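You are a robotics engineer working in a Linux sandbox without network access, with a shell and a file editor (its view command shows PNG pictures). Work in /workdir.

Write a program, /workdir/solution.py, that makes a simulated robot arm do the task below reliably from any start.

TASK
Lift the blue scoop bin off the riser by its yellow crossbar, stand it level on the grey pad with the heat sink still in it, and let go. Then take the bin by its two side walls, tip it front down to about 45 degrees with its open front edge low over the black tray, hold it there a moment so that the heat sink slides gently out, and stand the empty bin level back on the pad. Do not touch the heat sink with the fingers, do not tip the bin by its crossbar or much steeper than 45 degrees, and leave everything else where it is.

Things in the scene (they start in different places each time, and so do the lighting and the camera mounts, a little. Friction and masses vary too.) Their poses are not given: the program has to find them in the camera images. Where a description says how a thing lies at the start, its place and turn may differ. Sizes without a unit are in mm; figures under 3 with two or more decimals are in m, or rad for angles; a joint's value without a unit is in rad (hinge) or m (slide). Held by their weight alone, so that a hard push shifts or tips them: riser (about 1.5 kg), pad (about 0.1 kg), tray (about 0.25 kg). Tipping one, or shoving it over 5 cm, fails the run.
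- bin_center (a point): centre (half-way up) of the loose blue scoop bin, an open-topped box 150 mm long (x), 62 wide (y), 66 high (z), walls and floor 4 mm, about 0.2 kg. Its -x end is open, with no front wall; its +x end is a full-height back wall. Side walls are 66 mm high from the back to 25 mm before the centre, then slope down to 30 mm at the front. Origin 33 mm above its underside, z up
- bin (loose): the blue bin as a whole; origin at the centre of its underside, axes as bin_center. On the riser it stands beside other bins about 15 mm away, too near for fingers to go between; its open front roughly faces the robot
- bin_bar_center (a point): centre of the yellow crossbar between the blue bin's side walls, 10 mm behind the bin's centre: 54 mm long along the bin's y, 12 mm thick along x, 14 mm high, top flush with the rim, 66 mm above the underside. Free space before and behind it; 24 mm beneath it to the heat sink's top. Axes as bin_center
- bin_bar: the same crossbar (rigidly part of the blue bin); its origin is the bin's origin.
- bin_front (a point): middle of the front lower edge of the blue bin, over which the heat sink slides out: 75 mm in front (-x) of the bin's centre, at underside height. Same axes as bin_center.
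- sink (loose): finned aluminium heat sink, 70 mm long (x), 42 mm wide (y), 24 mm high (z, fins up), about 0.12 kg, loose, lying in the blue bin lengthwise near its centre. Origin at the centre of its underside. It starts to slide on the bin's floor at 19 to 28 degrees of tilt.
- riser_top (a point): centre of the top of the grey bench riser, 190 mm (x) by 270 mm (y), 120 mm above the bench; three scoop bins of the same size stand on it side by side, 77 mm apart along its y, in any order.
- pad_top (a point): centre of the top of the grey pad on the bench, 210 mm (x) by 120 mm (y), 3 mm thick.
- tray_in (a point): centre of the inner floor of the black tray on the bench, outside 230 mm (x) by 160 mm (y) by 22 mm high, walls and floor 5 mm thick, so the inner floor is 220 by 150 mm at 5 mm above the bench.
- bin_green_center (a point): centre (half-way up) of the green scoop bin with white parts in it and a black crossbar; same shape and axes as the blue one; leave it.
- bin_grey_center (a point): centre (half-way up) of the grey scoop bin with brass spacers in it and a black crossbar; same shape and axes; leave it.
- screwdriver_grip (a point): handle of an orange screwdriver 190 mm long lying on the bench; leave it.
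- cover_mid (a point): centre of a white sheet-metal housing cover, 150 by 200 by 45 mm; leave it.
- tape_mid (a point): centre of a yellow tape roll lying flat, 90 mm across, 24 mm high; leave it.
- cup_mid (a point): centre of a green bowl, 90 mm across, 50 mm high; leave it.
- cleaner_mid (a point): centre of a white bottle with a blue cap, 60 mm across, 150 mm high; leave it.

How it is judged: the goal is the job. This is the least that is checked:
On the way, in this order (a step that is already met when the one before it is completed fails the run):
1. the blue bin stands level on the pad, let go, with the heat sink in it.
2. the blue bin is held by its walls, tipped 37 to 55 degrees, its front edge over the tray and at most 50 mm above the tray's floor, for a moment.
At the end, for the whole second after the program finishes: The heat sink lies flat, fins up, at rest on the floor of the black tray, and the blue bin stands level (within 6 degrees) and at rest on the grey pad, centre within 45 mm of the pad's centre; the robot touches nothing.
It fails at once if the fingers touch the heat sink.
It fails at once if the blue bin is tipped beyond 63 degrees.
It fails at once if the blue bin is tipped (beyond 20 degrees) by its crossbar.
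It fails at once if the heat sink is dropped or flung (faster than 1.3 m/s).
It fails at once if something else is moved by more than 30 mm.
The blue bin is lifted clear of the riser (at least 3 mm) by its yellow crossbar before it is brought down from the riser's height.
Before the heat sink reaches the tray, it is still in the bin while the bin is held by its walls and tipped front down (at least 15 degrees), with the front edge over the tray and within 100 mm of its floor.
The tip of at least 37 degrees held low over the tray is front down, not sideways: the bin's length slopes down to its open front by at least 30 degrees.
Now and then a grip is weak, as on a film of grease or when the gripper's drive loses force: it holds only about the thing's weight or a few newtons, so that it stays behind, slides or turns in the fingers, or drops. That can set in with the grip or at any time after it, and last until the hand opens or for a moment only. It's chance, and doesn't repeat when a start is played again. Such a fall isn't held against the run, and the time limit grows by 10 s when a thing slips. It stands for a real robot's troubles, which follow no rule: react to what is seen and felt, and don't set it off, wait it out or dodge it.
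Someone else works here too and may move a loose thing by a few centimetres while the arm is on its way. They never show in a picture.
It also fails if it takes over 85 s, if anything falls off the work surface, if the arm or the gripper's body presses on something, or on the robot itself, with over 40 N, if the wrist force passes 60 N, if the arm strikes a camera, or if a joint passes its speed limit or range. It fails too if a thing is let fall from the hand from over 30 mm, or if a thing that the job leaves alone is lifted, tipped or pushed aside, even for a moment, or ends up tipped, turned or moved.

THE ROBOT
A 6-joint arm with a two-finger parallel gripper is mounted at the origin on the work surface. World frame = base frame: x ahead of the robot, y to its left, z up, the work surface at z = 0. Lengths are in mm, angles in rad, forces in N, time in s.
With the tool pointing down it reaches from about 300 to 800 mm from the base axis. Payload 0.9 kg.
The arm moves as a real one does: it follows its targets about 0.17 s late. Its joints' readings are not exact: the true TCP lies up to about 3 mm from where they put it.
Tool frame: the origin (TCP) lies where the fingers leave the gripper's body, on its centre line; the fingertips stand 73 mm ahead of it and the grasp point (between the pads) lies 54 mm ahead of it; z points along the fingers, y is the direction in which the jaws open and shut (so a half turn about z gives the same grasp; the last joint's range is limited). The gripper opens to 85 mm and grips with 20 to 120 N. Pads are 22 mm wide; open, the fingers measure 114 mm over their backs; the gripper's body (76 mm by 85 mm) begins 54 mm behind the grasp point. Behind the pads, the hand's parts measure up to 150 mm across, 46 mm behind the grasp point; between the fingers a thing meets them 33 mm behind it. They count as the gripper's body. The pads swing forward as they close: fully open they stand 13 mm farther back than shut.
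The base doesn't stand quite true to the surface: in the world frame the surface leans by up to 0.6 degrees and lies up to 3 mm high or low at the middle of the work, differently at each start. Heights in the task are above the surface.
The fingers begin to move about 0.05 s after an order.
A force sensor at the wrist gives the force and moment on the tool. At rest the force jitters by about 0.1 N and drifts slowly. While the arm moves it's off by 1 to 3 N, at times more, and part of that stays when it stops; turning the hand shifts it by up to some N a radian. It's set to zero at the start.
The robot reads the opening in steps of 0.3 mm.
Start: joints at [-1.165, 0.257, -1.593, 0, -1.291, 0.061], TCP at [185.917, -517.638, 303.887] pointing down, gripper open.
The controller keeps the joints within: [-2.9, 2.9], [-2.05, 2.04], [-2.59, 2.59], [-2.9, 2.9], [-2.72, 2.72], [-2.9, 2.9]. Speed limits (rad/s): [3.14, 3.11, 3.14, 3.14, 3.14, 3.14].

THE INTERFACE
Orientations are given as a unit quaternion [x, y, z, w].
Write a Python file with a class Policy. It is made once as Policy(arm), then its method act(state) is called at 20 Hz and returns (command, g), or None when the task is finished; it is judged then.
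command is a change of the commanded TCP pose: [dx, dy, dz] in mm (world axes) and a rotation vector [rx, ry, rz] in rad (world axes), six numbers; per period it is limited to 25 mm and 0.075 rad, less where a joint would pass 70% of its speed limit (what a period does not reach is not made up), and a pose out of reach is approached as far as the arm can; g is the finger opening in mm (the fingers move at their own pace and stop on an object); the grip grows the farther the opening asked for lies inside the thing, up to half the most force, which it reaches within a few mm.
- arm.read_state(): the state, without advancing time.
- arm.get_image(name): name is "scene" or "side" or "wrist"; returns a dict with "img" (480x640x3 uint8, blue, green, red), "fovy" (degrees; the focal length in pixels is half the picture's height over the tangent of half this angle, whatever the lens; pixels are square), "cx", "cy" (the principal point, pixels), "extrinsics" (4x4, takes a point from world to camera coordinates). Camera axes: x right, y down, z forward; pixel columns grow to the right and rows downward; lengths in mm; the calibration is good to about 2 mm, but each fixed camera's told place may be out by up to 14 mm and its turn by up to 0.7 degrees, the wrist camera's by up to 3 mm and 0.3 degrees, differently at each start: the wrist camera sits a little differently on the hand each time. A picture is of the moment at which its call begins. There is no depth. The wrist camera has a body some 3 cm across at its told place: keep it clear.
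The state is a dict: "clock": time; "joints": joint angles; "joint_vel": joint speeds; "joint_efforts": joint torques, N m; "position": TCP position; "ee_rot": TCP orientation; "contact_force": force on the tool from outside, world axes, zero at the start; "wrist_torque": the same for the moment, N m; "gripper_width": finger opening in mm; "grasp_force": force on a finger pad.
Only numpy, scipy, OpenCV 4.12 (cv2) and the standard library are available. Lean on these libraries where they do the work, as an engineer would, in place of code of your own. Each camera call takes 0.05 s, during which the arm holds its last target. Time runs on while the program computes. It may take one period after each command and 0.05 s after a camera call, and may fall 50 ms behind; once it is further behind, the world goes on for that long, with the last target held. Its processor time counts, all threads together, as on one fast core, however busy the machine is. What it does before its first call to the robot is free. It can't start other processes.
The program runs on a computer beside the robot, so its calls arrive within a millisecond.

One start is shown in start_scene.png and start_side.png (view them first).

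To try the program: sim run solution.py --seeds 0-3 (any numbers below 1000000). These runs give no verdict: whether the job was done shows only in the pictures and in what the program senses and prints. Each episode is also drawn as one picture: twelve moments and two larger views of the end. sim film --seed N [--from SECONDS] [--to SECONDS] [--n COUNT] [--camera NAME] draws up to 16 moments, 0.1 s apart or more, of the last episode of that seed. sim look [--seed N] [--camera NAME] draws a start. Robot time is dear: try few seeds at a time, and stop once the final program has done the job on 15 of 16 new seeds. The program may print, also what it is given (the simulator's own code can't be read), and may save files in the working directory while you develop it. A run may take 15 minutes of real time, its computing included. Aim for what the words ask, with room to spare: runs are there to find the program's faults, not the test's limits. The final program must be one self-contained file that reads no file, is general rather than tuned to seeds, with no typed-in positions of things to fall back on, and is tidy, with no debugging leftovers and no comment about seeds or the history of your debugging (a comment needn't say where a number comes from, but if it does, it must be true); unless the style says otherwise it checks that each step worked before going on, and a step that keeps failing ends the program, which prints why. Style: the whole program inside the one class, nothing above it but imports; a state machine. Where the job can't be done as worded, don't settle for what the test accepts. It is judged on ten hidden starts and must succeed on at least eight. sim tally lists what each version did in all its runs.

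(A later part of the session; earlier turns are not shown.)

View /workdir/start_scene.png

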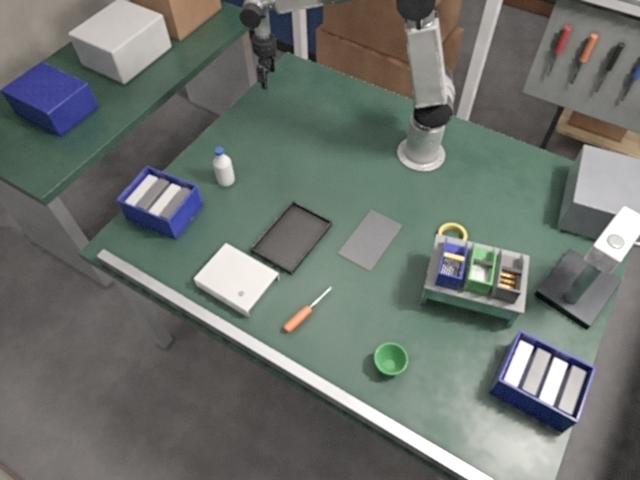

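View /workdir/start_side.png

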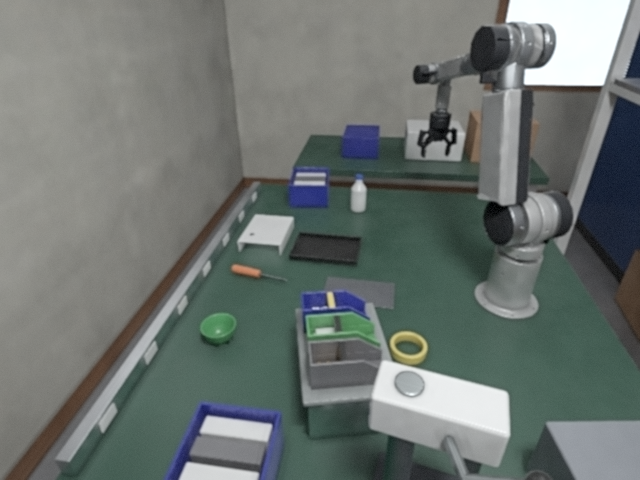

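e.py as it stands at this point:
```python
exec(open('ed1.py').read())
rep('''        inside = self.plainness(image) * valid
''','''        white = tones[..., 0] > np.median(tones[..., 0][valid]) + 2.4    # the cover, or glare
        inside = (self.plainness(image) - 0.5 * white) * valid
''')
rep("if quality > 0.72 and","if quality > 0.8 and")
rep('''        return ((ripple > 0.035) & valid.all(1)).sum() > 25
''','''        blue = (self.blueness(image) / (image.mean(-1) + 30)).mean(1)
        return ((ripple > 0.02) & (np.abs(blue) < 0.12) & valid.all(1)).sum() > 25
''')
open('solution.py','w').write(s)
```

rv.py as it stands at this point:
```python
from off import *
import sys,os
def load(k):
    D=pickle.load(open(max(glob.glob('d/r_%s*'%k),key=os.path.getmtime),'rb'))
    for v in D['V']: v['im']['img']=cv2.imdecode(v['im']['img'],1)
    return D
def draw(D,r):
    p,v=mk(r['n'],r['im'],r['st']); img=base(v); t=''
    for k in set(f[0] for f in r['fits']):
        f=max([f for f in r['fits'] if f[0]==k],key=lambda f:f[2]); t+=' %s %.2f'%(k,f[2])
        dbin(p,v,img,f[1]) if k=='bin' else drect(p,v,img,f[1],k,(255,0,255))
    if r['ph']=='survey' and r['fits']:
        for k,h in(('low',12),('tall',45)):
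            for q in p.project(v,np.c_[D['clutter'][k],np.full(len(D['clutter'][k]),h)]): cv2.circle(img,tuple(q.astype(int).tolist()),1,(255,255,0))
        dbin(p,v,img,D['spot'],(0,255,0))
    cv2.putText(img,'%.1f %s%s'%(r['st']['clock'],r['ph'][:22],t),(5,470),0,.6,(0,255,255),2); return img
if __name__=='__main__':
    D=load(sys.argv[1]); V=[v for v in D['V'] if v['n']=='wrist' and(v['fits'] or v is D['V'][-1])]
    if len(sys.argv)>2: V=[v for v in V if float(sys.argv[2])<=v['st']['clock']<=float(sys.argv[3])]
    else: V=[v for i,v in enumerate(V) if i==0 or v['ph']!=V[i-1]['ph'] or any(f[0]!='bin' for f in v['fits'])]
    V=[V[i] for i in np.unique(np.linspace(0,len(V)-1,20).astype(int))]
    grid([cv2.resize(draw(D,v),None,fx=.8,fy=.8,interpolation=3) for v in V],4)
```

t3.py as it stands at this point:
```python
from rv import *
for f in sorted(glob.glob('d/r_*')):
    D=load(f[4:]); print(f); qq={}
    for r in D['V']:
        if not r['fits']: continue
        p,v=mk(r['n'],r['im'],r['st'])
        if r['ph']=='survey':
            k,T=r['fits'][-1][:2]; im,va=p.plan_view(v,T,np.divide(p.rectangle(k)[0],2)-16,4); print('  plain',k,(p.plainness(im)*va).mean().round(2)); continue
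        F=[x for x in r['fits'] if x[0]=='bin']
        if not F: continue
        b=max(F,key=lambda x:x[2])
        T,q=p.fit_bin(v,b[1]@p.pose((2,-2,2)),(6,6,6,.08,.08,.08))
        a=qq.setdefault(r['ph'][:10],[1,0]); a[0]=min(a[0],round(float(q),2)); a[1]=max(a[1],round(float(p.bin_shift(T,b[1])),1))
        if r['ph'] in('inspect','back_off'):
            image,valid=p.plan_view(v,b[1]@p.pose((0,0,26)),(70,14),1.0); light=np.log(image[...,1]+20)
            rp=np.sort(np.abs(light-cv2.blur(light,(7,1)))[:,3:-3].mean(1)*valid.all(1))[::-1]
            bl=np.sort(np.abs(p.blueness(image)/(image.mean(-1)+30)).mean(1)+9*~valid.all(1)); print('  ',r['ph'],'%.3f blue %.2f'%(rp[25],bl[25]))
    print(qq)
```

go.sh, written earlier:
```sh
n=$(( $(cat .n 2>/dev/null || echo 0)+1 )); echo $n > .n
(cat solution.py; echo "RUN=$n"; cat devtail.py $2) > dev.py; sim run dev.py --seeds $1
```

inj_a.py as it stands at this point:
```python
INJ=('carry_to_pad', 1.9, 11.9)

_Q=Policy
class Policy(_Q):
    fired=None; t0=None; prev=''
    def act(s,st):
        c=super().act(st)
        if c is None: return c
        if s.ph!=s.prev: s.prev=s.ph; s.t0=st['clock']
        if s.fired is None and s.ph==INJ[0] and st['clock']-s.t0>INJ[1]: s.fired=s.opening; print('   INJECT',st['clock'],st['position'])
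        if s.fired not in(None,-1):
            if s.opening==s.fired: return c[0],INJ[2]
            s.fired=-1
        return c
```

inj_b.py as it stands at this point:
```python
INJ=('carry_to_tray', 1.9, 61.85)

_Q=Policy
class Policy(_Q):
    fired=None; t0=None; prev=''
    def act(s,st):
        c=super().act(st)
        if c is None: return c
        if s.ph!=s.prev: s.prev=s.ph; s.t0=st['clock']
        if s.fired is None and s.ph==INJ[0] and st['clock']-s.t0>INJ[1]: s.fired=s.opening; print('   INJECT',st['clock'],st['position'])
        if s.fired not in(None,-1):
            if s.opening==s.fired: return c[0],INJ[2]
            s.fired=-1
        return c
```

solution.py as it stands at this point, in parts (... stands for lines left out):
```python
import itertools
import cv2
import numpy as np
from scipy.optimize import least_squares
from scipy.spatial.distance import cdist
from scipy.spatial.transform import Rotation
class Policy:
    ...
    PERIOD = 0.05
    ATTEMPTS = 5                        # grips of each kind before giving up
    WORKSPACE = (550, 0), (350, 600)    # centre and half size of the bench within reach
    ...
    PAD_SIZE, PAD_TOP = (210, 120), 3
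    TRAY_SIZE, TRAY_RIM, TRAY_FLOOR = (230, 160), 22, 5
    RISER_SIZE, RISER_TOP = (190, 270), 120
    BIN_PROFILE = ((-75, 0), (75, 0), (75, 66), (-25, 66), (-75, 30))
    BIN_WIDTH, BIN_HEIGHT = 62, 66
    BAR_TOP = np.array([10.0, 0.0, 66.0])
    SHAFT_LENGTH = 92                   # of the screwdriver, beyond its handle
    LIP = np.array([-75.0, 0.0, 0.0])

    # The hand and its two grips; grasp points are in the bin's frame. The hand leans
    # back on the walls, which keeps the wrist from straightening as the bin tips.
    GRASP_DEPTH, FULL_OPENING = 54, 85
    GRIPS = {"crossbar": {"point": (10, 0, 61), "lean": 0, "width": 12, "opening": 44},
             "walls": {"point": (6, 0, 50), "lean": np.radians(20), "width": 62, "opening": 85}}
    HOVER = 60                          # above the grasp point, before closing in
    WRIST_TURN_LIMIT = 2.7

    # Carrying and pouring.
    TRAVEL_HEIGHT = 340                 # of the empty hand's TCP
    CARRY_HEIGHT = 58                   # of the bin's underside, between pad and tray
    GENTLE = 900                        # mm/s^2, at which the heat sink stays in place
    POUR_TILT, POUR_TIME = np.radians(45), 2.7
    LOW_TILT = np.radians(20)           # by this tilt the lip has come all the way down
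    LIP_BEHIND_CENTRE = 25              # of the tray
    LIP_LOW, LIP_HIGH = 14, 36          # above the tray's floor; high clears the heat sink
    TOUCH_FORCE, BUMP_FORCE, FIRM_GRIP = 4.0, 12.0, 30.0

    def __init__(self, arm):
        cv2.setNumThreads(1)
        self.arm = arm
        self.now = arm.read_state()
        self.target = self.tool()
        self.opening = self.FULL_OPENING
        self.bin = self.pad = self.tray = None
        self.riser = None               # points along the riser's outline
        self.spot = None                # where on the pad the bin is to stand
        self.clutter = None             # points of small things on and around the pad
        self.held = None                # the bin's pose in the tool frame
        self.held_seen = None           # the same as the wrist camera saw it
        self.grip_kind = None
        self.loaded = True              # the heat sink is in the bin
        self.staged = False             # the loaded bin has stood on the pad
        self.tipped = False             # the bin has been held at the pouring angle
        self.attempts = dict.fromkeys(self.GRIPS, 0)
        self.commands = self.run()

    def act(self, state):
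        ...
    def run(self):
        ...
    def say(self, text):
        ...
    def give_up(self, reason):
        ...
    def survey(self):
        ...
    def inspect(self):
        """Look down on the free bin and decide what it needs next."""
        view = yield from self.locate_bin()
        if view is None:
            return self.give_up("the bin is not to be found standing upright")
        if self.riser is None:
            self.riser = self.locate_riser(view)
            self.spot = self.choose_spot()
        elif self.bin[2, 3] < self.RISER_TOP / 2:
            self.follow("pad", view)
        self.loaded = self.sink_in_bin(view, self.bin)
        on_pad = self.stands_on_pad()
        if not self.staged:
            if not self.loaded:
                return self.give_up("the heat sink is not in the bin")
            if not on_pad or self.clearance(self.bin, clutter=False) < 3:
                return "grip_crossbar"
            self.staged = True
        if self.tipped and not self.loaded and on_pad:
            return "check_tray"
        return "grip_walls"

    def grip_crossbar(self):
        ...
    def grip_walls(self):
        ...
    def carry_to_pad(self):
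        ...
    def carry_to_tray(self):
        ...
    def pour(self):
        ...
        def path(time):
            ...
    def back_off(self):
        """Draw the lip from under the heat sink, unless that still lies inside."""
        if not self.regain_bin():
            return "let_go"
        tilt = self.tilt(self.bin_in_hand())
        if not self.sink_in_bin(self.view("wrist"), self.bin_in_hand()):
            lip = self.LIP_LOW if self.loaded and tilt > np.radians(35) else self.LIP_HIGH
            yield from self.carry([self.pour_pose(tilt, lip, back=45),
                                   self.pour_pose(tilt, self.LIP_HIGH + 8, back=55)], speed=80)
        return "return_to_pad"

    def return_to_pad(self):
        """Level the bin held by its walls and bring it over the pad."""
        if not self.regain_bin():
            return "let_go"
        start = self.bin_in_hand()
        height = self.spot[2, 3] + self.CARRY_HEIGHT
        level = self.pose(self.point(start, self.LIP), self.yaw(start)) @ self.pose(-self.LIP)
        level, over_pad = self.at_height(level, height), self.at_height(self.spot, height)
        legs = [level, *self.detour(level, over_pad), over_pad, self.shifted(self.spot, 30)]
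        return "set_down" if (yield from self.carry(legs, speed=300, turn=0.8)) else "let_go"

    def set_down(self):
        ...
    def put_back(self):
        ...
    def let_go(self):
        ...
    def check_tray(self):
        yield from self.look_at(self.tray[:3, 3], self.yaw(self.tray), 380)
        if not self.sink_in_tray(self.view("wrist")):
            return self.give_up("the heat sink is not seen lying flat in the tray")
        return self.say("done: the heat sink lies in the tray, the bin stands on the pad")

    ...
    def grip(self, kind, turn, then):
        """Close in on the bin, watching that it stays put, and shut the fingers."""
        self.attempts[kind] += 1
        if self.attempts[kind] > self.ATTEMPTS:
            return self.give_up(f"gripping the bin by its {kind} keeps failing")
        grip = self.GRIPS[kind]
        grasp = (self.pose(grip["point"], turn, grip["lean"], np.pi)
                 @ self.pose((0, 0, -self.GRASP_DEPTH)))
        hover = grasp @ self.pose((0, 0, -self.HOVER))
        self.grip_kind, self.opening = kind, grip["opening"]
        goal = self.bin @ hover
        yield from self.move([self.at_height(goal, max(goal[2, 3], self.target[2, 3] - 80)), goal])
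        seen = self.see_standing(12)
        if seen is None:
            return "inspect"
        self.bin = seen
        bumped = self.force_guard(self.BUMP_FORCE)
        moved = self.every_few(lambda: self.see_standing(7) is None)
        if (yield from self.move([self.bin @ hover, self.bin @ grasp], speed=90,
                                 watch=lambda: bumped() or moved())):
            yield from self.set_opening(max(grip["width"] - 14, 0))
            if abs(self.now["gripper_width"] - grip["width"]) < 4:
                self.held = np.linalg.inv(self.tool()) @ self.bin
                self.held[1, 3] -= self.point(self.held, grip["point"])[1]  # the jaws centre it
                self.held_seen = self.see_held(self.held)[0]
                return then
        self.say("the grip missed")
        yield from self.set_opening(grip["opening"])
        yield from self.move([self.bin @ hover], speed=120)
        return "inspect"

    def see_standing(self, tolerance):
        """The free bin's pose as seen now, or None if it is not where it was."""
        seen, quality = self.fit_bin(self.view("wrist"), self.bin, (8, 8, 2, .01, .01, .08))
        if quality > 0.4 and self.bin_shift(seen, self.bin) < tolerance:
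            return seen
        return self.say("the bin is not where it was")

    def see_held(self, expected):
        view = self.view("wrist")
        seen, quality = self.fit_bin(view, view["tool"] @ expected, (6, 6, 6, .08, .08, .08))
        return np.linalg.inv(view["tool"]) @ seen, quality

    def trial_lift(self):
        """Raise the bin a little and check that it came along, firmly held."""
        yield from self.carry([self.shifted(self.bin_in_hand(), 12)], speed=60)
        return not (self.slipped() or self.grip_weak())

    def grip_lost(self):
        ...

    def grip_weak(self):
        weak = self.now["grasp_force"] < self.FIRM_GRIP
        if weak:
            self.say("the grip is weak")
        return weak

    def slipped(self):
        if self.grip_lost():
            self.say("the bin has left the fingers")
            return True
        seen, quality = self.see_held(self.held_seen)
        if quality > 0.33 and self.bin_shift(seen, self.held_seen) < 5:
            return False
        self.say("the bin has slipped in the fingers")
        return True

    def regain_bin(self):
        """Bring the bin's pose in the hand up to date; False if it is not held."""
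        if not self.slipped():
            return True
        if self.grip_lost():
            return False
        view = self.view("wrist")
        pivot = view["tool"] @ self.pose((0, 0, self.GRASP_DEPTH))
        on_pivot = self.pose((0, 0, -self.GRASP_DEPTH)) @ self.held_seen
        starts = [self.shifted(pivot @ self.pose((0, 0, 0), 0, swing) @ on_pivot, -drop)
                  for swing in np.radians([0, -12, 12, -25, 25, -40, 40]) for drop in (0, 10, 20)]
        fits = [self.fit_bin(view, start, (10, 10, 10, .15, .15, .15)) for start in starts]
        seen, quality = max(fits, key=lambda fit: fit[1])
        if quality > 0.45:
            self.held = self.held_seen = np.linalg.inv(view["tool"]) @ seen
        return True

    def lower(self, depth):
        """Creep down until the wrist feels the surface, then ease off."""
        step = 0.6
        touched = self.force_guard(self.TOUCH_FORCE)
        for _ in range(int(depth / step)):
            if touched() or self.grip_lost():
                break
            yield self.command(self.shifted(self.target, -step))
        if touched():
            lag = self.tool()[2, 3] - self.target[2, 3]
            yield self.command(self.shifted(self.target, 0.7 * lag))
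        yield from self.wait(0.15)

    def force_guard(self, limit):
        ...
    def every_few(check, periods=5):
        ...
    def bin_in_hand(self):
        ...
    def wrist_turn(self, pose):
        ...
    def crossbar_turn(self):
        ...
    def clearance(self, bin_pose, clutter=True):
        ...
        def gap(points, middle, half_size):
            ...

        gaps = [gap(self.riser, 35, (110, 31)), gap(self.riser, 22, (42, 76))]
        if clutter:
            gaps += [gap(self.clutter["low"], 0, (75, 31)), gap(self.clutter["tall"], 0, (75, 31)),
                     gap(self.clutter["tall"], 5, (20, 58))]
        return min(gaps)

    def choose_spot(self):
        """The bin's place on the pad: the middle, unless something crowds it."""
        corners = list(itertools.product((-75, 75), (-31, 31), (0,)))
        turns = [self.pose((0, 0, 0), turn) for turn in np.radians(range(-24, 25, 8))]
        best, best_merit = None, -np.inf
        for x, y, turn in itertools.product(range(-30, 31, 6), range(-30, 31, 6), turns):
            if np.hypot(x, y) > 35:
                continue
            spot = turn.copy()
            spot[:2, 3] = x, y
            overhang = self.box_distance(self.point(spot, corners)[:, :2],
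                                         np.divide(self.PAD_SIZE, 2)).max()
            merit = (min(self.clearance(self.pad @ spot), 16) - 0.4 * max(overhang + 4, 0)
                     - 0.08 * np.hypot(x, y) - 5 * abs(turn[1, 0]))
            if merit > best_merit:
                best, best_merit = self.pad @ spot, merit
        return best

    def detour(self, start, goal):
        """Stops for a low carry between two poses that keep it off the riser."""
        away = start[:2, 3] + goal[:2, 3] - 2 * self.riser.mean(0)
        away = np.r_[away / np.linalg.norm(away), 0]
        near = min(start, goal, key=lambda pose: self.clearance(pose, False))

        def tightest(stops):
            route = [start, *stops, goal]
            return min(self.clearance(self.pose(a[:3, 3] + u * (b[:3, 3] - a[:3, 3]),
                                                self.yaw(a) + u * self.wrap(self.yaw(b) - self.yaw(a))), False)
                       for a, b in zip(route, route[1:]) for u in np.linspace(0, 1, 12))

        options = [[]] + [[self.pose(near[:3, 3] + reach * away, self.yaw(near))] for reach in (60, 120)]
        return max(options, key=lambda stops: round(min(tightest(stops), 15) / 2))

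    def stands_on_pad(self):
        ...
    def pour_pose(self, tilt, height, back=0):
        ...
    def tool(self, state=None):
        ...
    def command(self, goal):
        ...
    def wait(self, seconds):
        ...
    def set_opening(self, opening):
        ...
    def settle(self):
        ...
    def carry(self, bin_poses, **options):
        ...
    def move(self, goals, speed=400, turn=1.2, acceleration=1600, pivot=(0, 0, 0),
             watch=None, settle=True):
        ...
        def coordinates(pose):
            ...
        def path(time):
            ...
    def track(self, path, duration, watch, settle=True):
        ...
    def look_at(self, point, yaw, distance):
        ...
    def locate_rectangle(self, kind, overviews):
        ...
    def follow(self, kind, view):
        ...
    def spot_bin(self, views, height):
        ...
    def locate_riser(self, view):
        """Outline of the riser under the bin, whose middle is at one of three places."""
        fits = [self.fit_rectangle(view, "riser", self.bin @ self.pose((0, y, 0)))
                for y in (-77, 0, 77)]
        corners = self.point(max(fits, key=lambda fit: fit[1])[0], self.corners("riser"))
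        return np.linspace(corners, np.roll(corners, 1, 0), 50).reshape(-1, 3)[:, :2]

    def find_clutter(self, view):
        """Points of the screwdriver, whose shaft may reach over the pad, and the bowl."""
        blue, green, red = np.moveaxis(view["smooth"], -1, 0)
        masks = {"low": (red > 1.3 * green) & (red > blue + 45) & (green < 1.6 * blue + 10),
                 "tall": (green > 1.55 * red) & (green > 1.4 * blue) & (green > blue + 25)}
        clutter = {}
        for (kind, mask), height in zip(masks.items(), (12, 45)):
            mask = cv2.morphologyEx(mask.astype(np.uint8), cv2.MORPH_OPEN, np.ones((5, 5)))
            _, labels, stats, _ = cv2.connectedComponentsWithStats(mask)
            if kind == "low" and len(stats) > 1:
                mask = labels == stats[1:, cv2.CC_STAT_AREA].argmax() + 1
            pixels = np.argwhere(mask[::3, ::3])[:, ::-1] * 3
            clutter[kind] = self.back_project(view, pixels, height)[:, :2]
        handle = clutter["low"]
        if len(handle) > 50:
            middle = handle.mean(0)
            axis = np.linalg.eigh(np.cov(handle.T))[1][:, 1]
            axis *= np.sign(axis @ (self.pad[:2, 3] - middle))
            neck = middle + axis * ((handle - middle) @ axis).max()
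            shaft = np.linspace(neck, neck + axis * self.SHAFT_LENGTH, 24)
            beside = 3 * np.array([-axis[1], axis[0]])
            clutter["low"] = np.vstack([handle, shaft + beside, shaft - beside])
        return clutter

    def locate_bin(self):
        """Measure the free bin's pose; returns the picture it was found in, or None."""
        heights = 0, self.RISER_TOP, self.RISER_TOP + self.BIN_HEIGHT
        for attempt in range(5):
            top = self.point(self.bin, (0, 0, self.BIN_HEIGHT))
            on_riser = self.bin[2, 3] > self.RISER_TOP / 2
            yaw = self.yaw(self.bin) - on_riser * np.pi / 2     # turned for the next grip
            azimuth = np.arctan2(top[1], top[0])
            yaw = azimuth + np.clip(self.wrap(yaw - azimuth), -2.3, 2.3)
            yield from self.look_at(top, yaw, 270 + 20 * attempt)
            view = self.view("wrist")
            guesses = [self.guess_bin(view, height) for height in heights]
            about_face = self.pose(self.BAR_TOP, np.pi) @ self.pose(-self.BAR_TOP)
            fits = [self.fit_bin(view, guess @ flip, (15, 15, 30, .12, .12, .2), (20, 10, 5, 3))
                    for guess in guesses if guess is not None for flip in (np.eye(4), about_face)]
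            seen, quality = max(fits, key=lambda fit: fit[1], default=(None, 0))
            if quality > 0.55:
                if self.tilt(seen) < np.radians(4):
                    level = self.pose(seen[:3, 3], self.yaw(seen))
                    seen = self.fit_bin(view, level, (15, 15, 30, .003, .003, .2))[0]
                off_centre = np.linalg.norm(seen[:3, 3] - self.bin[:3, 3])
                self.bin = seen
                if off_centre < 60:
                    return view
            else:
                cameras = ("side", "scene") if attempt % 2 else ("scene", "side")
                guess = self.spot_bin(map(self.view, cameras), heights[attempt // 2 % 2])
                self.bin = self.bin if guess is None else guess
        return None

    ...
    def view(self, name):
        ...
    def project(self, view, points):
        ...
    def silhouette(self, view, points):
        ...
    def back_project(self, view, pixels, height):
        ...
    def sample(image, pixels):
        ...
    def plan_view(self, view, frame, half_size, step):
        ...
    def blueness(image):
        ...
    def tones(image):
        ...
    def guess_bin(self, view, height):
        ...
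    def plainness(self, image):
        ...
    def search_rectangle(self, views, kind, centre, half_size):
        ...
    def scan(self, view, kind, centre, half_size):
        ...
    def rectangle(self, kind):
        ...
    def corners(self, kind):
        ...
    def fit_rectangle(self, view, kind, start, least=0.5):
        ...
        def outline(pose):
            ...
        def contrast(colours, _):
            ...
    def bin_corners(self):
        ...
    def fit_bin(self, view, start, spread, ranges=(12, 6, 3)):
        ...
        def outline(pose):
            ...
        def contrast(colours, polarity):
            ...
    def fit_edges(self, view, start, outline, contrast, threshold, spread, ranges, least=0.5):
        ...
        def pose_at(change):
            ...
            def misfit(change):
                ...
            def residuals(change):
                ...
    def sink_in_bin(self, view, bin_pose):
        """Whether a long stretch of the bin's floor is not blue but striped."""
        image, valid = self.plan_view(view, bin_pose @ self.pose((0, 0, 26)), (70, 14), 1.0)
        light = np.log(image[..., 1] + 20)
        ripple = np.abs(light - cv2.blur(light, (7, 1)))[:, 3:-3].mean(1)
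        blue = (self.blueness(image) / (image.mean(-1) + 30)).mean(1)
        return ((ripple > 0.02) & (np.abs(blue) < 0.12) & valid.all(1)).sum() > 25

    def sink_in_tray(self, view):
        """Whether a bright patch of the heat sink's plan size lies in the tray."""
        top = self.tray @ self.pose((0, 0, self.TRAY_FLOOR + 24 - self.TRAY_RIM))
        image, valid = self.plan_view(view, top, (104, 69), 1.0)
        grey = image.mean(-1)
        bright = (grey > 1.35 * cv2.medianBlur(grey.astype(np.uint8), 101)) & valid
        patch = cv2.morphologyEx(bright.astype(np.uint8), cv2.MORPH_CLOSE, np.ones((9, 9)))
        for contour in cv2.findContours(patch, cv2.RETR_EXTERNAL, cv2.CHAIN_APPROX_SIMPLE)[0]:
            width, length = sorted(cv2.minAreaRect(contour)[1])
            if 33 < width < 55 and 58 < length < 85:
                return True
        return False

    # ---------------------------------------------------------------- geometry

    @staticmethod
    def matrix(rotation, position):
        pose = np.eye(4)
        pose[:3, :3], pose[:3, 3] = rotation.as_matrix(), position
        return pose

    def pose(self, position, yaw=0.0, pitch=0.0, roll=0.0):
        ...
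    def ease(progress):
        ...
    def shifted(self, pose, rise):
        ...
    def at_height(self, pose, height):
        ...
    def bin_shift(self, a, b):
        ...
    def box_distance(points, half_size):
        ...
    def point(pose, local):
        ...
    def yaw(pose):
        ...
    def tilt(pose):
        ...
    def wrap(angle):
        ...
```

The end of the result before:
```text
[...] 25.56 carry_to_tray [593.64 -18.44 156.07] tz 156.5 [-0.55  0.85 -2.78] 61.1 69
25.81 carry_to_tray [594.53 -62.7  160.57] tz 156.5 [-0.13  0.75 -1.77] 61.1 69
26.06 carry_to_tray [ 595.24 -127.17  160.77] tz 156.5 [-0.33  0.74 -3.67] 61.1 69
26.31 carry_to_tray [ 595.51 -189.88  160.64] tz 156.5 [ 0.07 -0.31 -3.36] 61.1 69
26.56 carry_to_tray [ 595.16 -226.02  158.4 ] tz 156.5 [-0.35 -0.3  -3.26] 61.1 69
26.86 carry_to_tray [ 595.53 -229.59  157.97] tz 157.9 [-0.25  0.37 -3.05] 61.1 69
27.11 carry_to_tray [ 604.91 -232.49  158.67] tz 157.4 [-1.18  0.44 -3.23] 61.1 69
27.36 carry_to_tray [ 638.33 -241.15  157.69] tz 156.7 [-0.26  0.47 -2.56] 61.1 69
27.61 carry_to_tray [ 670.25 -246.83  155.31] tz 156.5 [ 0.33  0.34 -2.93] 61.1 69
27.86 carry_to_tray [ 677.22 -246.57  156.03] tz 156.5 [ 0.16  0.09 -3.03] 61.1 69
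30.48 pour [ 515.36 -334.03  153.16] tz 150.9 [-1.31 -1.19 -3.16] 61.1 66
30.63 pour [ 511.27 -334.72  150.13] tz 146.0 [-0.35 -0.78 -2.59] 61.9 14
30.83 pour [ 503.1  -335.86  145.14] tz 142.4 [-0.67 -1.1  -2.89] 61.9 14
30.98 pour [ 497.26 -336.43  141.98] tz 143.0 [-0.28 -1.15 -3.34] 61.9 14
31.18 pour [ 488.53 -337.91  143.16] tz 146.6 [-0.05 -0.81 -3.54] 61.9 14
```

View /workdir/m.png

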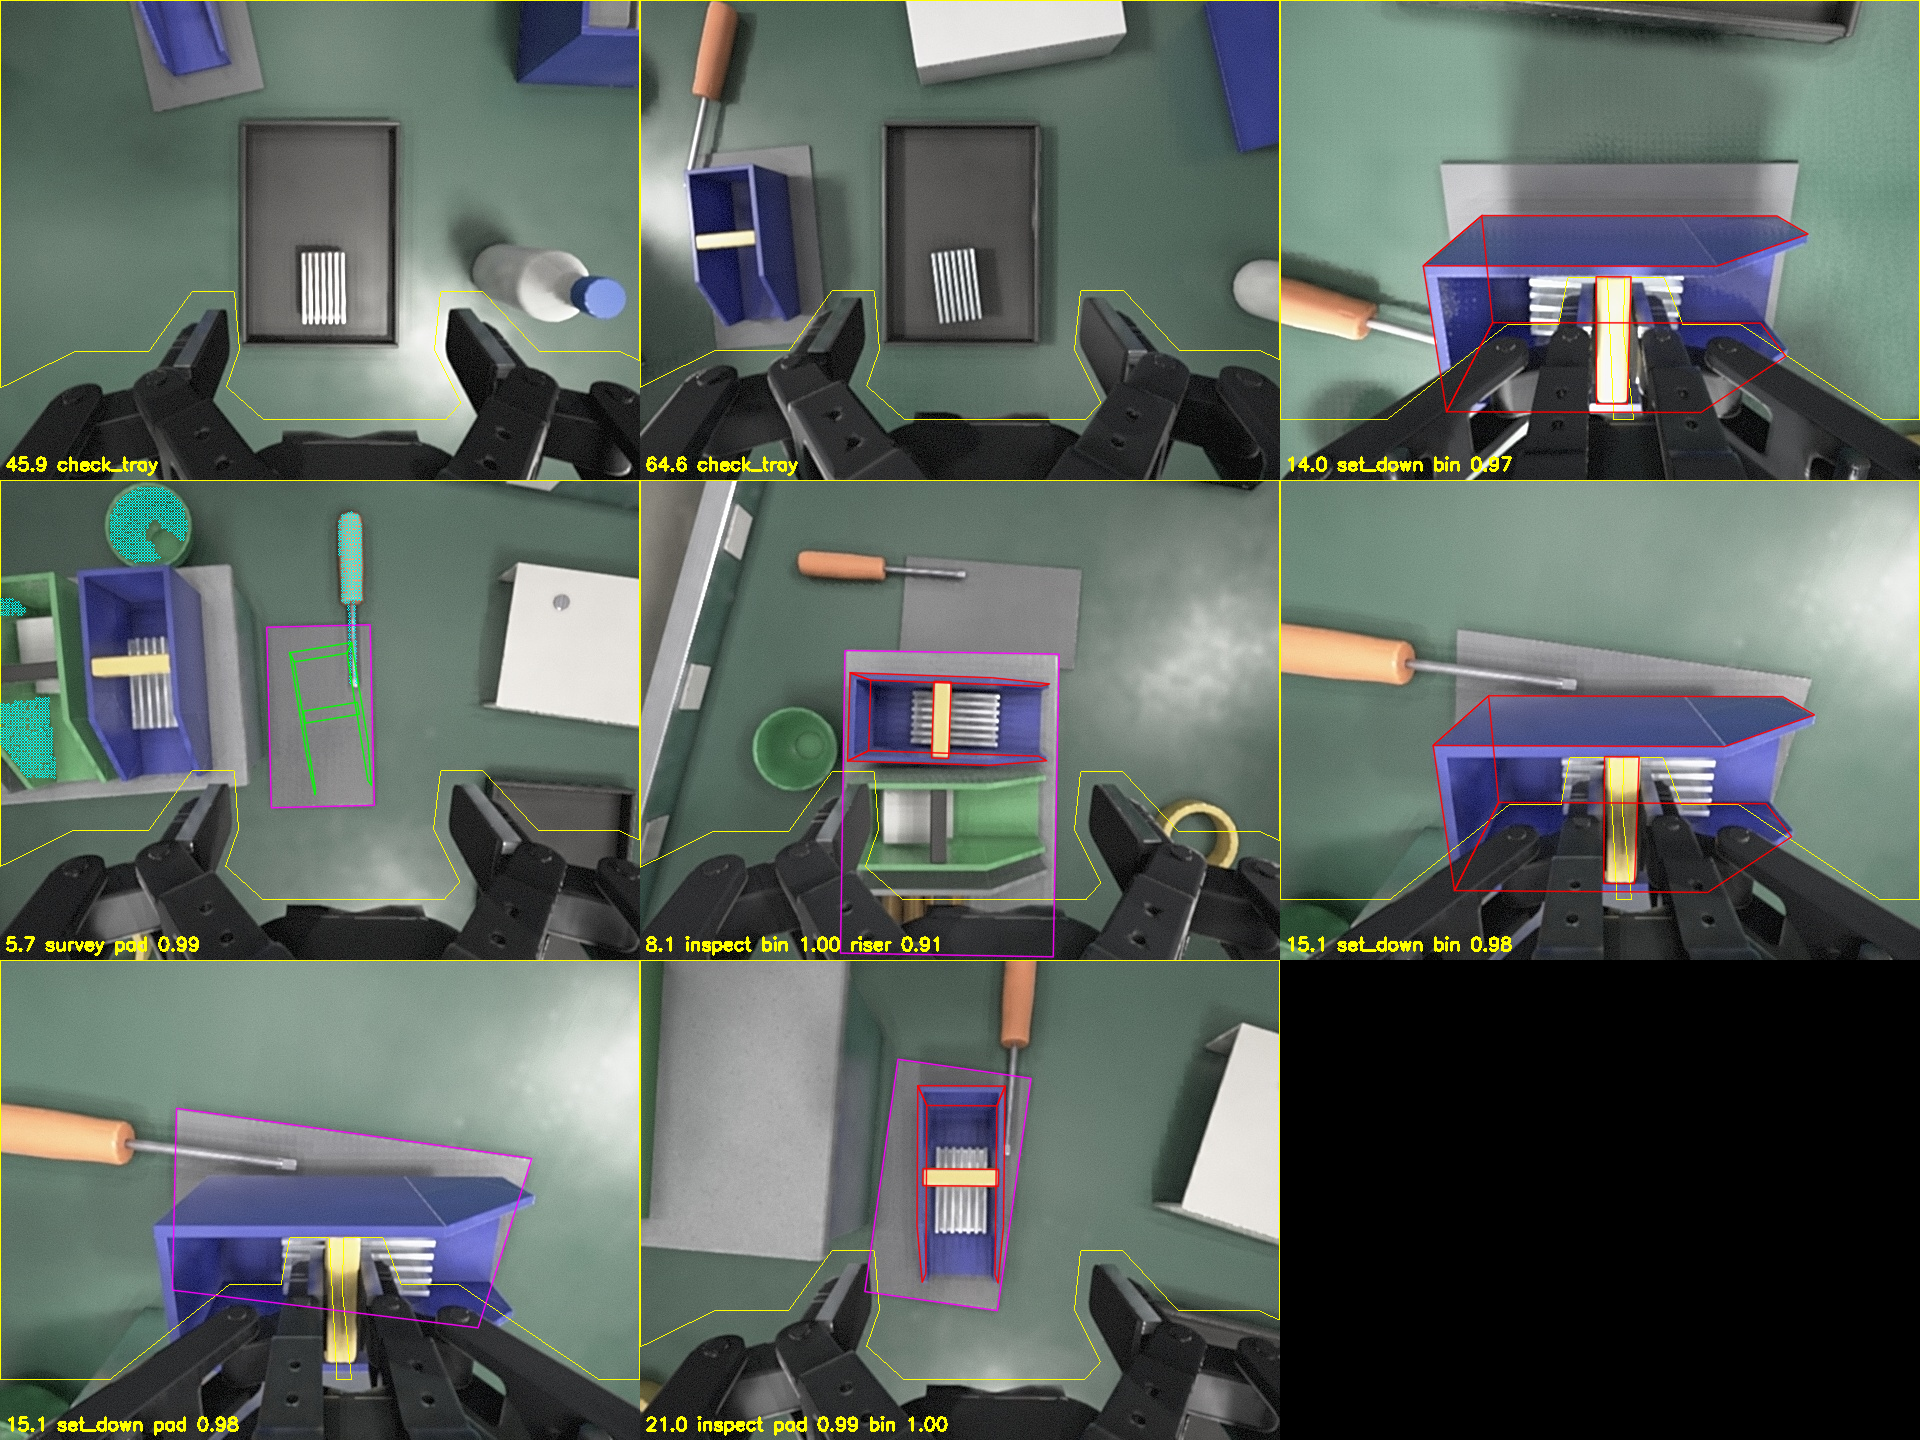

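```bash
cd /workdir; cat > e.py <<'E'
exec(open('ed1.py').read())
rep("LOW_TILT = np.radians(20) ","LOW_TILT = np.radians(22) ")
rep("LIP_BEHIND_CENTRE = 25 ","LIP_BEHIND_CENTRE = 32 ")
rep("back=-85","back=-90")
between('    GRIPS = {','    HOVER','''    GRIPS = {"crossbar": {"point": (10, 0, 61), "lean": 0, "width": 12, "opening": 44,
                          "play": (0.5, 6, 6, .08, .004, .004)},
             "walls": {"point": (6, 0, 50), "lean": np.radians(20), "width": 62, "opening": 85,
                       "play": (6, 0.5, 6, .004, .08, .004)}}
''')
rep('''# The hand and its two grips; grasp points are in the bin's frame. The hand leans
    # back on the walls, which keeps the wrist from straightening as the bin tips.''','''# The hand and its two grips. "point" is the grasp point in the bin's frame, "play"
    # how the bin can move between the pads (x, y, z, roll, pitch, yaw). The hand leans
    # back on the walls, which keeps the wrist from straightening as the bin tips.''')
rep("        self.held_seen = None           # the same as the wrist camera saw it\n","        self.held_at_rest = None        # the same before any slip\n")
between('                self.held = np.linalg.inv(self.tool()) @ self.bin','                return then','''                view = self.view("wrist")
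                squared = view["tool"] @ np.linalg.inv(grasp)
                self.held = self.held_at_rest = self.see_held(
                    view, [squared], (6, 6, 6, .004, .004, .004))[0]
''')
between('    def see_held(','    def trial_lift','''    def see_held(self, view, starts, play):
        """The best fit of the bin in the hand: its pose in the tool frame and quality."""
        seen, quality = max((self.fit_bin(view, start, play) for start in starts),
                            key=lambda fit: fit[1])
        return np.linalg.inv(view["tool"]) @ seen, quality

''')
between('    def slipped(self):','    def lower(','''    def slipped(self):
        """Bring the bin's pose in the hand up to date; True if it has moved much."""
        if self.grip_lost():
            self.say("the bin has left the fingers")
            return True
        view, play = self.view("wrist"), self.GRIPS[self.grip_kind]["play"]
        seen, quality = self.see_held(view, [view["tool"] @ self.held], play)
        if quality < 0.55 or self.bin_shift(seen, self.held) > 4:
            pivot = view["tool"] @ self.pose((0, 0, self.GRASP_DEPTH))
            on_pivot = self.pose((0, 0, -self.GRASP_DEPTH)) @ self.held
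            starts = [self.shifted(pivot @ self.pose((0, 0, 0), 0, swing) @ on_pivot, -drop)
                      for swing in np.radians([0, -12, 12, -25, 25]) for drop in (0, 6, 13, 20)]
            seen, quality = self.see_held(view, starts, play)
        if quality > 0.4:
            self.held = seen
            if self.bin_shift(seen, self.held_at_rest) < 6:
                return False
        self.held_at_rest = self.held
        self.say("the bin has slipped in the fingers")
        return True

    def still_held(self):
        """Take in any slip; False if the bin has fallen out."""
        return not (self.slipped() and self.grip_lost())

''')
s=s.replace("regain_bin","still_held")
between('    def choose_spot(','    def detour','''    def choose_spot(self):
        """The bin's place on the pad: square in the middle, unless something crowds it."""
        steps = range(-36, 37, 4)
        x, y, turn = np.array([(x, y, np.radians(degrees)) for x in steps for y in steps
                               for degrees in range(-72, 73, 8) if np.hypot(x, y) < 37]).T
        cos, sin = np.abs(np.cos(turn)), np.abs(np.sin(turn))
        overhang = np.maximum(np.abs(x) + 75 * cos + 31 * sin - self.PAD_SIZE[0] / 2,
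                              np.abs(y) + 75 * sin + 31 * cos - self.PAD_SIZE[1] / 2)
        cost = 0.4 * np.maximum(overhang + 4, 0) + 0.08 * np.hypot(x, y) + 5 * np.abs(turn)
        best, least = self.pad, np.inf
        for i in np.argsort(cost):
            if cost[i] >= least:
                break
            spot = self.pad @ self.pose((x[i], y[i], 0), turn[i])
            if abs(self.wrist_turn(spot)) < self.WRIST_TURN_LIMIT - np.pi / 2:
                gap = self.clearance(spot)
                total = cost[i] + max(16 - gap, 0) + 4 * max(7 - gap, 0)
                if total < least:
                    best, least = spot, total
        return best

''')
rep("if not on_pad or self.clearance(self.bin, clutter=False) < 3:","room = min(3, self.clearance(self.spot, clutter=False) - 6)\n            if not on_pad or self.clearance(self.bin, clutter=False) < room:")
between('    def find_clutter(','    def locate_bin','''    def find_clutter(self, view):
        """Points of things near the pad: "tall" ones reach the fingers, "low" ones don't."""
        def points(mask, height):
            return self.back_project(view, np.argwhere(mask[::3, ::3])[:, ::-1] * 3, height)[:, :2]

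        def blobs(mask):
            return cv2.morphologyEx(mask.astype(np.uint8), cv2.MORPH_OPEN, np.ones((5, 5)))

        blue, green, red = np.moveaxis(view["smooth"], -1, 0)
        bowl = points(blobs((green > 1.55 * red) & (green > 1.4 * blue) & (green > blue + 25)), 45)
        edges = cv2.Canny(red.astype(np.uint8), 50, 100) * view["free"]
        low = points(cv2.dilate(edges, np.ones((2, 2))), 12)
        off_pad = self.box_distance((low - self.pad[:2, 3]) @ self.pad[:2, :2],
                                    np.divide(self.PAD_SIZE, 2))
        low = low[(off_pad > 8) & (off_pad < 70)]

        # The screwdriver's shaft may reach over the pad; it is found from the handle.
        orange = blobs((red > 1.3 * green) & (red > blue + 45) & (green < 1.6 * blue + 10))
        count, labels, stats, _ = cv2.connectedComponentsWithStats(orange)
        if count > 1 and stats[1:, cv2.CC_STAT_AREA].max() > 450:
            handle = points(labels == stats[1:, cv2.CC_STAT_AREA].argmax() + 1, 12)
            middle = handle.mean(0)
            axis = np.linalg.eigh(np.cov(handle.T))[1][:, 1]
            axis *= np.sign(axis @ (self.pad[:2, 3] - middle))
            neck = middle + axis * ((handle - middle) @ axis).max()
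            shaft = np.linspace(neck, neck + axis * self.SHAFT_LENGTH, 24)
            beside = 3 * np.array([-axis[1], axis[0]])
            low = np.vstack([low, handle, shaft + beside, shaft - beside])
        return {"low": low, "tall": bowl[cdist(bowl, self.pad[None, :2, 3])[:, 0] < 190]}

''')
between('    def sink_in_tray(','    # ---------------------------------------------------------------- geometry','''    def sink_in_tray(self, view):
        """Whether bright fins fill a patch of the heat sink's plan size in the tray."""
        top = self.tray @ self.pose((0, 0, self.TRAY_FLOOR + 24 - self.TRAY_RIM))
        image, _ = self.plan_view(view, top, (112, 76), 1.0)
        light = np.log(image[..., 1] + 20)
        fins = cv2.morphologyEx(light, cv2.MORPH_TOPHAT, np.ones((7, 7))) > 0.2
        patch = np.pad(fins.astype(np.uint8), 10)
        for operation, size in ((cv2.MORPH_CLOSE, 7), (cv2.MORPH_OPEN, 17)):
            patch = cv2.morphologyEx(patch, operation, np.ones((size, size)))
        for contour in cv2.findContours(patch, cv2.RETR_EXTERNAL, cv2.CHAIN_APPROX_SIMPLE)[0]:
            width, length = sorted(cv2.minAreaRect(contour)[1])
            if 32 < width < 56 and 56 < length < 86:
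                return True
        return False

''')
rep("yield from self.look_at(self.tray[:3, 3], self.yaw(self.tray), 380)","yield from self.look_at(self.point(self.tray, (-25, 0, 0)), self.yaw(self.tray), 330)")
open('solution.py','w').write(s)
E
python3 e.py
cat > t3.py <<'E'
from rv import *
o=[]
for f in sorted(glob.glob('d/r_*')):
    D=load(f[4:]); 
    r=[v for v in D['V'] if v['ph']=='survey' and v['fits']][-1]; p,v=mk(r['n'],r['im'],r['st']); p.pad=r['fits'][-1][1]; p.tray=D['tray']; p.riser=D['riser']
    t=time.process_time(); D['clutter']=p.clutter=p.find_clutter(v); D['spot']=p.choose_spot(); t=time.process_time()-t; o.append(draw(D,r))
    print(f,ps(np.linalg.inv(p.pad)@D['spot'])[[0,1,3]],'%.1f %.2fs'%(p.clearance(D['spot']),t),p.sink_in_tray(mk('wrist',D['V'][-1]['im'],D['V'][-1]['st'])[1]))
    p.held=None; res=[]
    for r in D['V']:
        if r['held'] is None: p.held=None; continue
        if not any(x[0]=='bin' for x in r['fits']): continue
        p.arm.im,p.arm.st=r['im'],r['st']; p.now=r['st']; p.grip_kind='walls' if r['st']['gripper_width']>40 else 'crossbar'
        if p.held is None:
            g=p.GRIPS[p.grip_kind]; turn=0 if p.grip_kind=='walls' else -np.pi/2
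            grasp=p.pose(g['point'],turn,g['lean'],np.pi)@p.pose((0,0,-54)); v=p.view('wrist')
            p.held,q=p.see_held(v,[v['tool']@np.linalg.inv(grasp)],(6,6,6,.004,.004,.004)); p.held_at_rest=p.held; res.append('|%.2f'%q)
        else: p.slipped(); res.append('%.1f'%p.bin_shift(p.held,p.held_at_rest))
    print('   ',' '.join(res))
grid(o,3)
E
python3 t3.py
```

View /workdir/m.png

```text
d/r_18022_6.pk [-16. -28. -72.] 14.8 0.81s False
    |0.98 0.5 0.3 |0.99 0.7 0.6 |0.98 0.5 0.6 |0.99 0.6 0.5 |0.98 0.5 0.5
d/r_23635_4.pk [ 0.  0. -0.] 45.5 0.02s True
    |0.70 0.4 0.3 |0.72 1.3 1.0 0.9 1.6 1.2 2.1 2.4 3.6 3.6 2.7 2.2 2.0 1.8 1.8 2.1 1.1
d/r_24650_7.pk [ 0. -0. -0.] 41.0 0.02s True
    |0.57 0.7 1.5 5.8 |0.71 3.4 2.7 2.7 2.6 2.7 |0.71 5.9 5.9 5.9 |0.75 1.3 0.8 1.1 1.2 1.7 1.8 2.3 3.8 3.3 3.4 2.8 2.3 1.4 1.2 0.8 0.8
d/r_29170_5.pk [0. 0. 0.] 54.4 0.02s True
    |0.98 0.6 0.4 |0.81 0.9 0.5 1.2 1.7 2.5 3.8 3.1 3.3 3.1 2.8 2.3 1.6 0.3 0.3 0.3 0.7
d/r_39627_4.pk [ 0. -0.  0.] 63.1 0.02s True
    |0.71 0.7 0.7 0.8 |0.69 0.4 0.9 |0.84 0.5 0.4 1.0 1.2 1.9 2.8 2.2 3.0 2.9 2.6 2.1 1.5 0.5 0.5 0.4 0.4
d/r_98681_4.pk [-0.  0. -0.] 32.8 0.02s True
    |0.67 0.4 0.3 |0.84 0.7 0.7 1.1 1.1 1.6 2.5 2.3 3.3 3.0 2.6 2.0 1.3 0.5 0.6 0.7 0.5
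```

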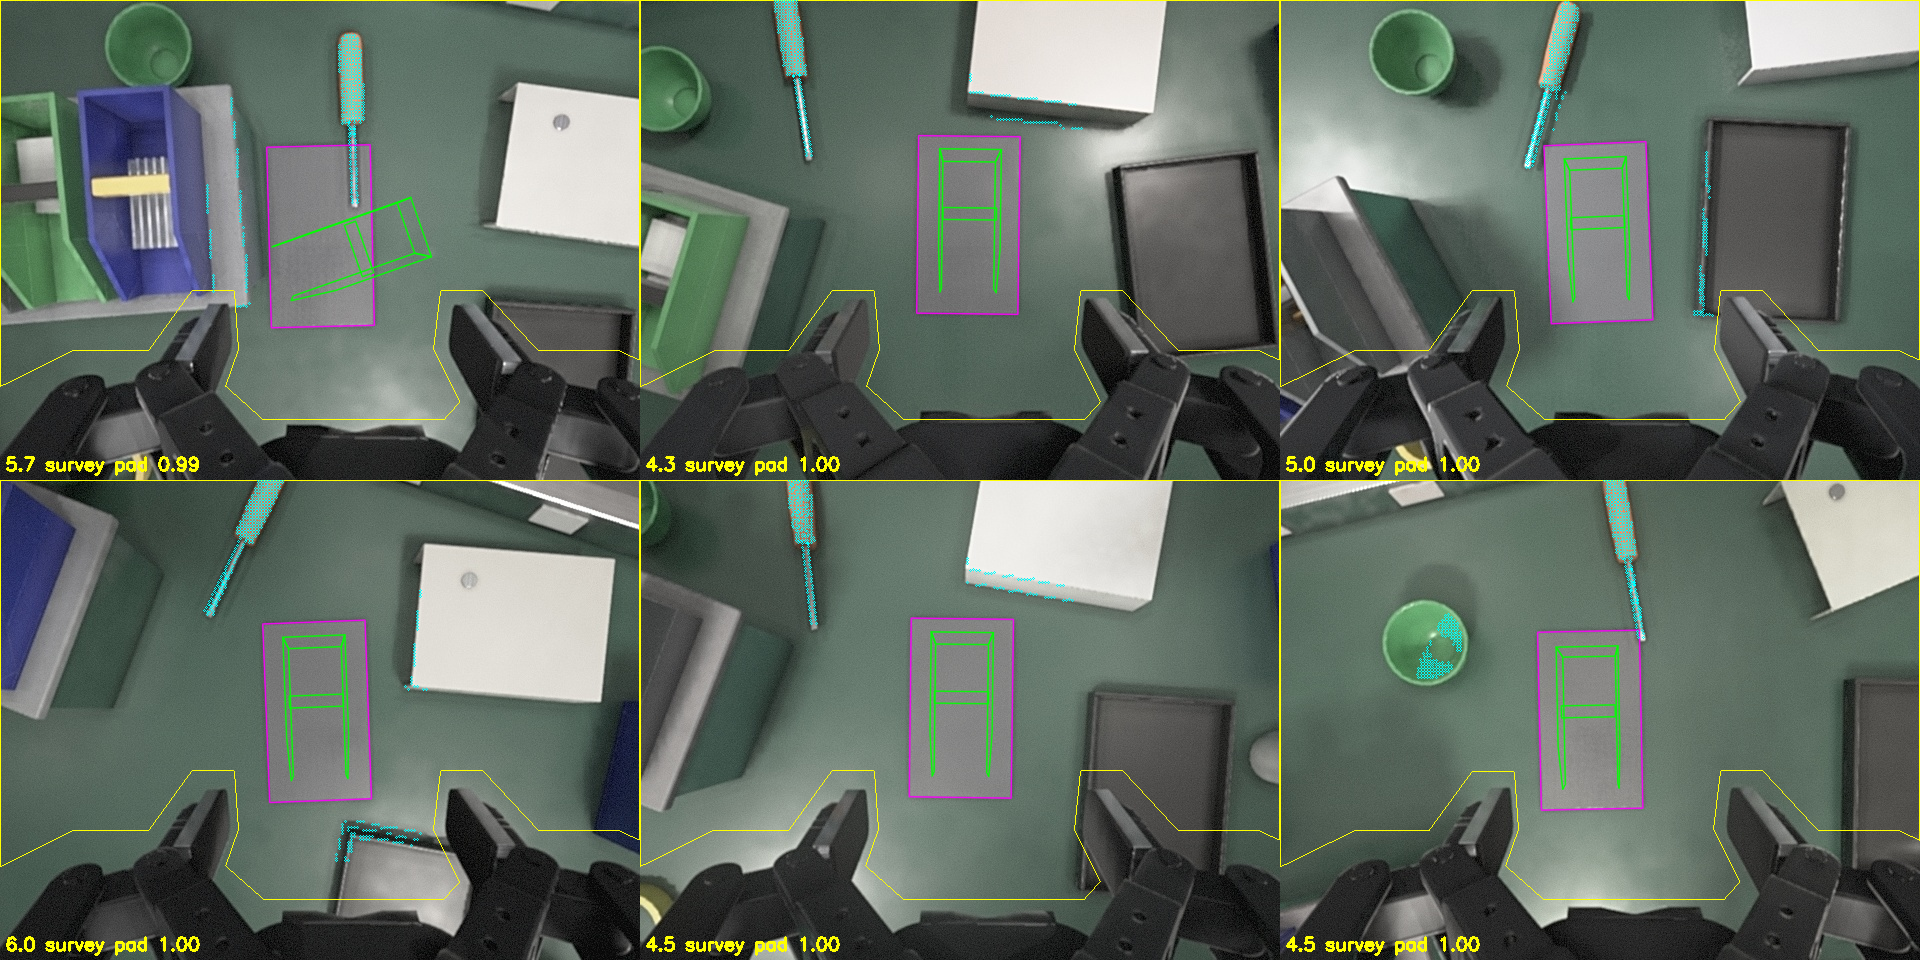

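```bash
cd /workdir; rm d/r_*; python3 - <<'E'
for n,v in dict(a=("carry_to_pad",3.4,13),b=("carry_to_tray",1.7,63),c=("pour",0.9,62.3)).items():
    open('/workdir/inj_%s.py'%n,'w').write('INJ=%r\n'%(v,)+open('/workdir/inj.py').read())
E
bash go.sh 81 > o1 & sleep 3; wait; bash go.sh 104 inj_c.py >o2; bash go.sh 105 inj_b.py > o3; bash go.sh 106 inj_a.py >o4; cat o1 o2 o3 o4
```

```text
seed 81: ran (65.12 s, 2.42 s of it while the program computed)
  peaks (forces smoothed over 0.04 s; joint_speed as a share of its limit): {'wrist_N': 21.97, 'joint_speed': 0.68}
  printed:
      0.0 s  survey
      5.5 s  inspect
       pad [616.1  -1.5   7.9  11.4  -0.   -0. ] spot [-16. -28.   0. -72.   0.   0.] clear 15
      7.9 s  grip_crossbar   bin [616.9 130.2 124.6  13.8  -0.1  -0. ]
     11.5 s  carry_to_pad
     15.5 s  set_down
     17.5 s  let_go
     18.8 s  inspect
     21.4 s  grip_walls   bin [607.3 -33.    8.4 -60.6  -0.1   0. ]
     24.7 s  carry_to_tray
     29.3 s  the bin has slipped in the fingers
     29.3 s  return_to_pad
     32.7 s  set_down
     34.8 s  let_go
     36.1 s  inspect
     37.6 s  grip_walls   bin [605.3 -29.4   8.4 -60.7  -0.1   0. ]
     41.1 s  carry_to_tray
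     45.7 s  pour
     50.3 s  back_off
     52.0 s  return_to_pad
     56.0 s  set_down
     58.0 s  let_go
     59.4 s  inspect
     60.9 s  check_tray   bin [605.3 -29.8   8.5 -60.9  -0.    0. ]
     63.6 s  giving up: the heat sink is not seen lying flat in the tray
    rec r_18022_8
seed 81 drawn, picture: /workdir/pics/film_18_81.png
1 run
seed 104: ran (94.52 s, 3.92 s of it while the program computed)
  peaks (forces smoothed over 0.04 s; joint_speed as a share of its limit): {'wrist_N': 24.1, 'joint_speed': 0.58}
  printed:
      0.0 s  survey
      5.0 s  inspect
       pad [448.2 -45.6   3.7   0.5  -0.    0. ] spot [-0.  0.  0. -0.  0.  0.] clear 57
      7.6 s  grip_crossbar   bin [441.1 429.8 123.6  26.3  -0.    0. ]
     10.7 s  carry_to_pad
     14.9 s  set_down
     16.9 s  let_go
     18.3 s  inspect
     20.9 s  grip_walls   bin [446.4 -46.    4.6   0.3  -0.    0. ]
     24.4 s  carry_to_tray
     28.1 s  pour
       INJECT 29.1167 [ 586.4 -223.7  158.2]
     29.3 s  the bin has slipped in the fingers
     30.2 s  back_off
     30.2 s  the bin has slipped in the fingers
     32.5 s  return_to_pad
     32.5 s  the bin has slipped in the fingers
     35.1 s  set_down
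     35.1 s  the bin has slipped in the fingers
     37.7 s  let_go
     39.1 s  inspect
     42.4 s  grip_walls   bin [ 582.8 -220.9   22.1   -5.8   15.    -1.3]
     46.3 s  carry_to_tray
     49.9 s  pour
     50.8 s  the bin has slipped in the fingers
     51.5 s  back_off
     51.5 s  return_to_pad
     54.0 s  set_down
     55.9 s  let_go
     57.3 s  inspect
     58.7 s  grip_walls   bin [464.1 -44.3   4.8   1.7   0.    0. ]
     62.1 s  carry_to_tray
     65.7 s  the bin has slipped in the fingers
     65.7 s  return_to_pad
     68.1 s  set_down
     70.1 s  let_go
     71.5 s  inspect
     73.0 s  grip_walls   bin [448.9 -45.7   4.7   0.3  -0.    0. ]
     76.4 s  carry_to_tray
     80.2 s  pour
     84.8 s  back_off
     86.5 s  return_to_pad
     89.6 s  set_down
     91.6 s  let_go
     93.0 s  inspect
    rec r_16079_9
seed 104 drawn, picture: /workdir/pics/film_19_104.png
1 run
seed 105: ran (67.25 s, 2.45 s of it while the program computed)
  peaks (forces smoothed over 0.04 s; joint_speed as a share of its limit): {'wrist_N': 22.12, 'joint_speed': 0.44}; upsets: ['pad was moved 29 mm at 17.7 s']
  printed:
      0.0 s  survey
      5.5 s  inspect
       pad [486.   66.3   6.1  -3.2  -0.   -0. ] spot [-12.  -8.   0.   8.   0.   0.] clear 16
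      7.5 s  grip_crossbar   bin [625.6 192.1 122.8  12.8   0.    0. ]
     10.7 s  carry_to_pad
     11.4 s  the bin has slipped in the fingers
     11.4 s  put_back
     12.2 s  grip_crossbar   bin [625.5 191.4 122.5  12.9   0.1   0.1]
     15.0 s  carry_to_pad
     18.6 s  set_down
     18.6 s  the pad has been moved
       pad [459.6  47.7   6.1  -3.2   0.   -0. ] spot [ 0.  0.  0. -0.  0. -0.] clear 24
     20.7 s  let_go
     22.0 s  inspect
     24.6 s  grip_walls   bin [462.3  46.4   8.2  -3.3   0.    0. ]
     28.0 s  carry_to_tray
       INJECT 29.7667 [503.9 -17.6 164.1]
     31.9 s  the bin has slipped in the fingers
     31.9 s  return_to_pad
     31.9 s  the bin has slipped in the fingers
     34.3 s  set_down
     34.3 s  the bin has slipped in the fingers
     36.8 s  let_go
     38.3 s  inspect
     41.8 s  grip_walls   bin [493.  -63.7   6.3  -4.4  -0.    0. ]
     45.3 s  carry_to_tray
     48.9 s  pour
     53.5 s  back_off
     55.2 s  return_to_pad
     58.6 s  set_down
     58.6 s  the pad has been moved
       pad [483.6  45.5   6.1  -3.6  -0.   -0. ] spot [-16.  -4.   0.  -0.   0.  -0.] clear 17
     60.7 s  let_go
     62.1 s  inspect
     63.6 s  the pad has been moved
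       pad [462.9  47.    6.1  -3.3  -0.   -0. ] spot [ 0.  0.  0.  0.  0. -0.] clear 21
     63.6 s  check_tray   bin [467.9  43.3   8.1  -3.5   0.    0. ]
     65.8 s  done: the heat sink lies in the tray, the bin stands on the pad
    rec r_28759_10
seed 105 drawn, picture: /workdir/pics/film_20_105.png
1 run
seed 106: stopped at 16.91 s: the force at the wrist passed 60 N (16.91 s, 2.11 s of it while the program computed)
  peaks (forces smoothed over 0.04 s; joint_speed as a share of its limit): {'wrist_N': 60.87, 'joint_speed': 0.54}
  printed:
      0.0 s  survey
      5.7 s  inspect
       pad [605.4  29.3   4.8  18.1  -0.    0. ] spot [ 0.  0.  0. -0.  0. -0.] clear 22
      8.8 s  grip_crossbar   bin [569.  392.5 123.1 -10.1  -0.1   0. ]
     12.0 s  carry_to_pad
       INJECT 15.4833 [615.9  31.9 223.3]
     16.1 s  set_down
     16.1 s  the bin has slipped in the fingers
seed 106 drawn, picture: /workdir/pics/film_21_106.png
1 run
```

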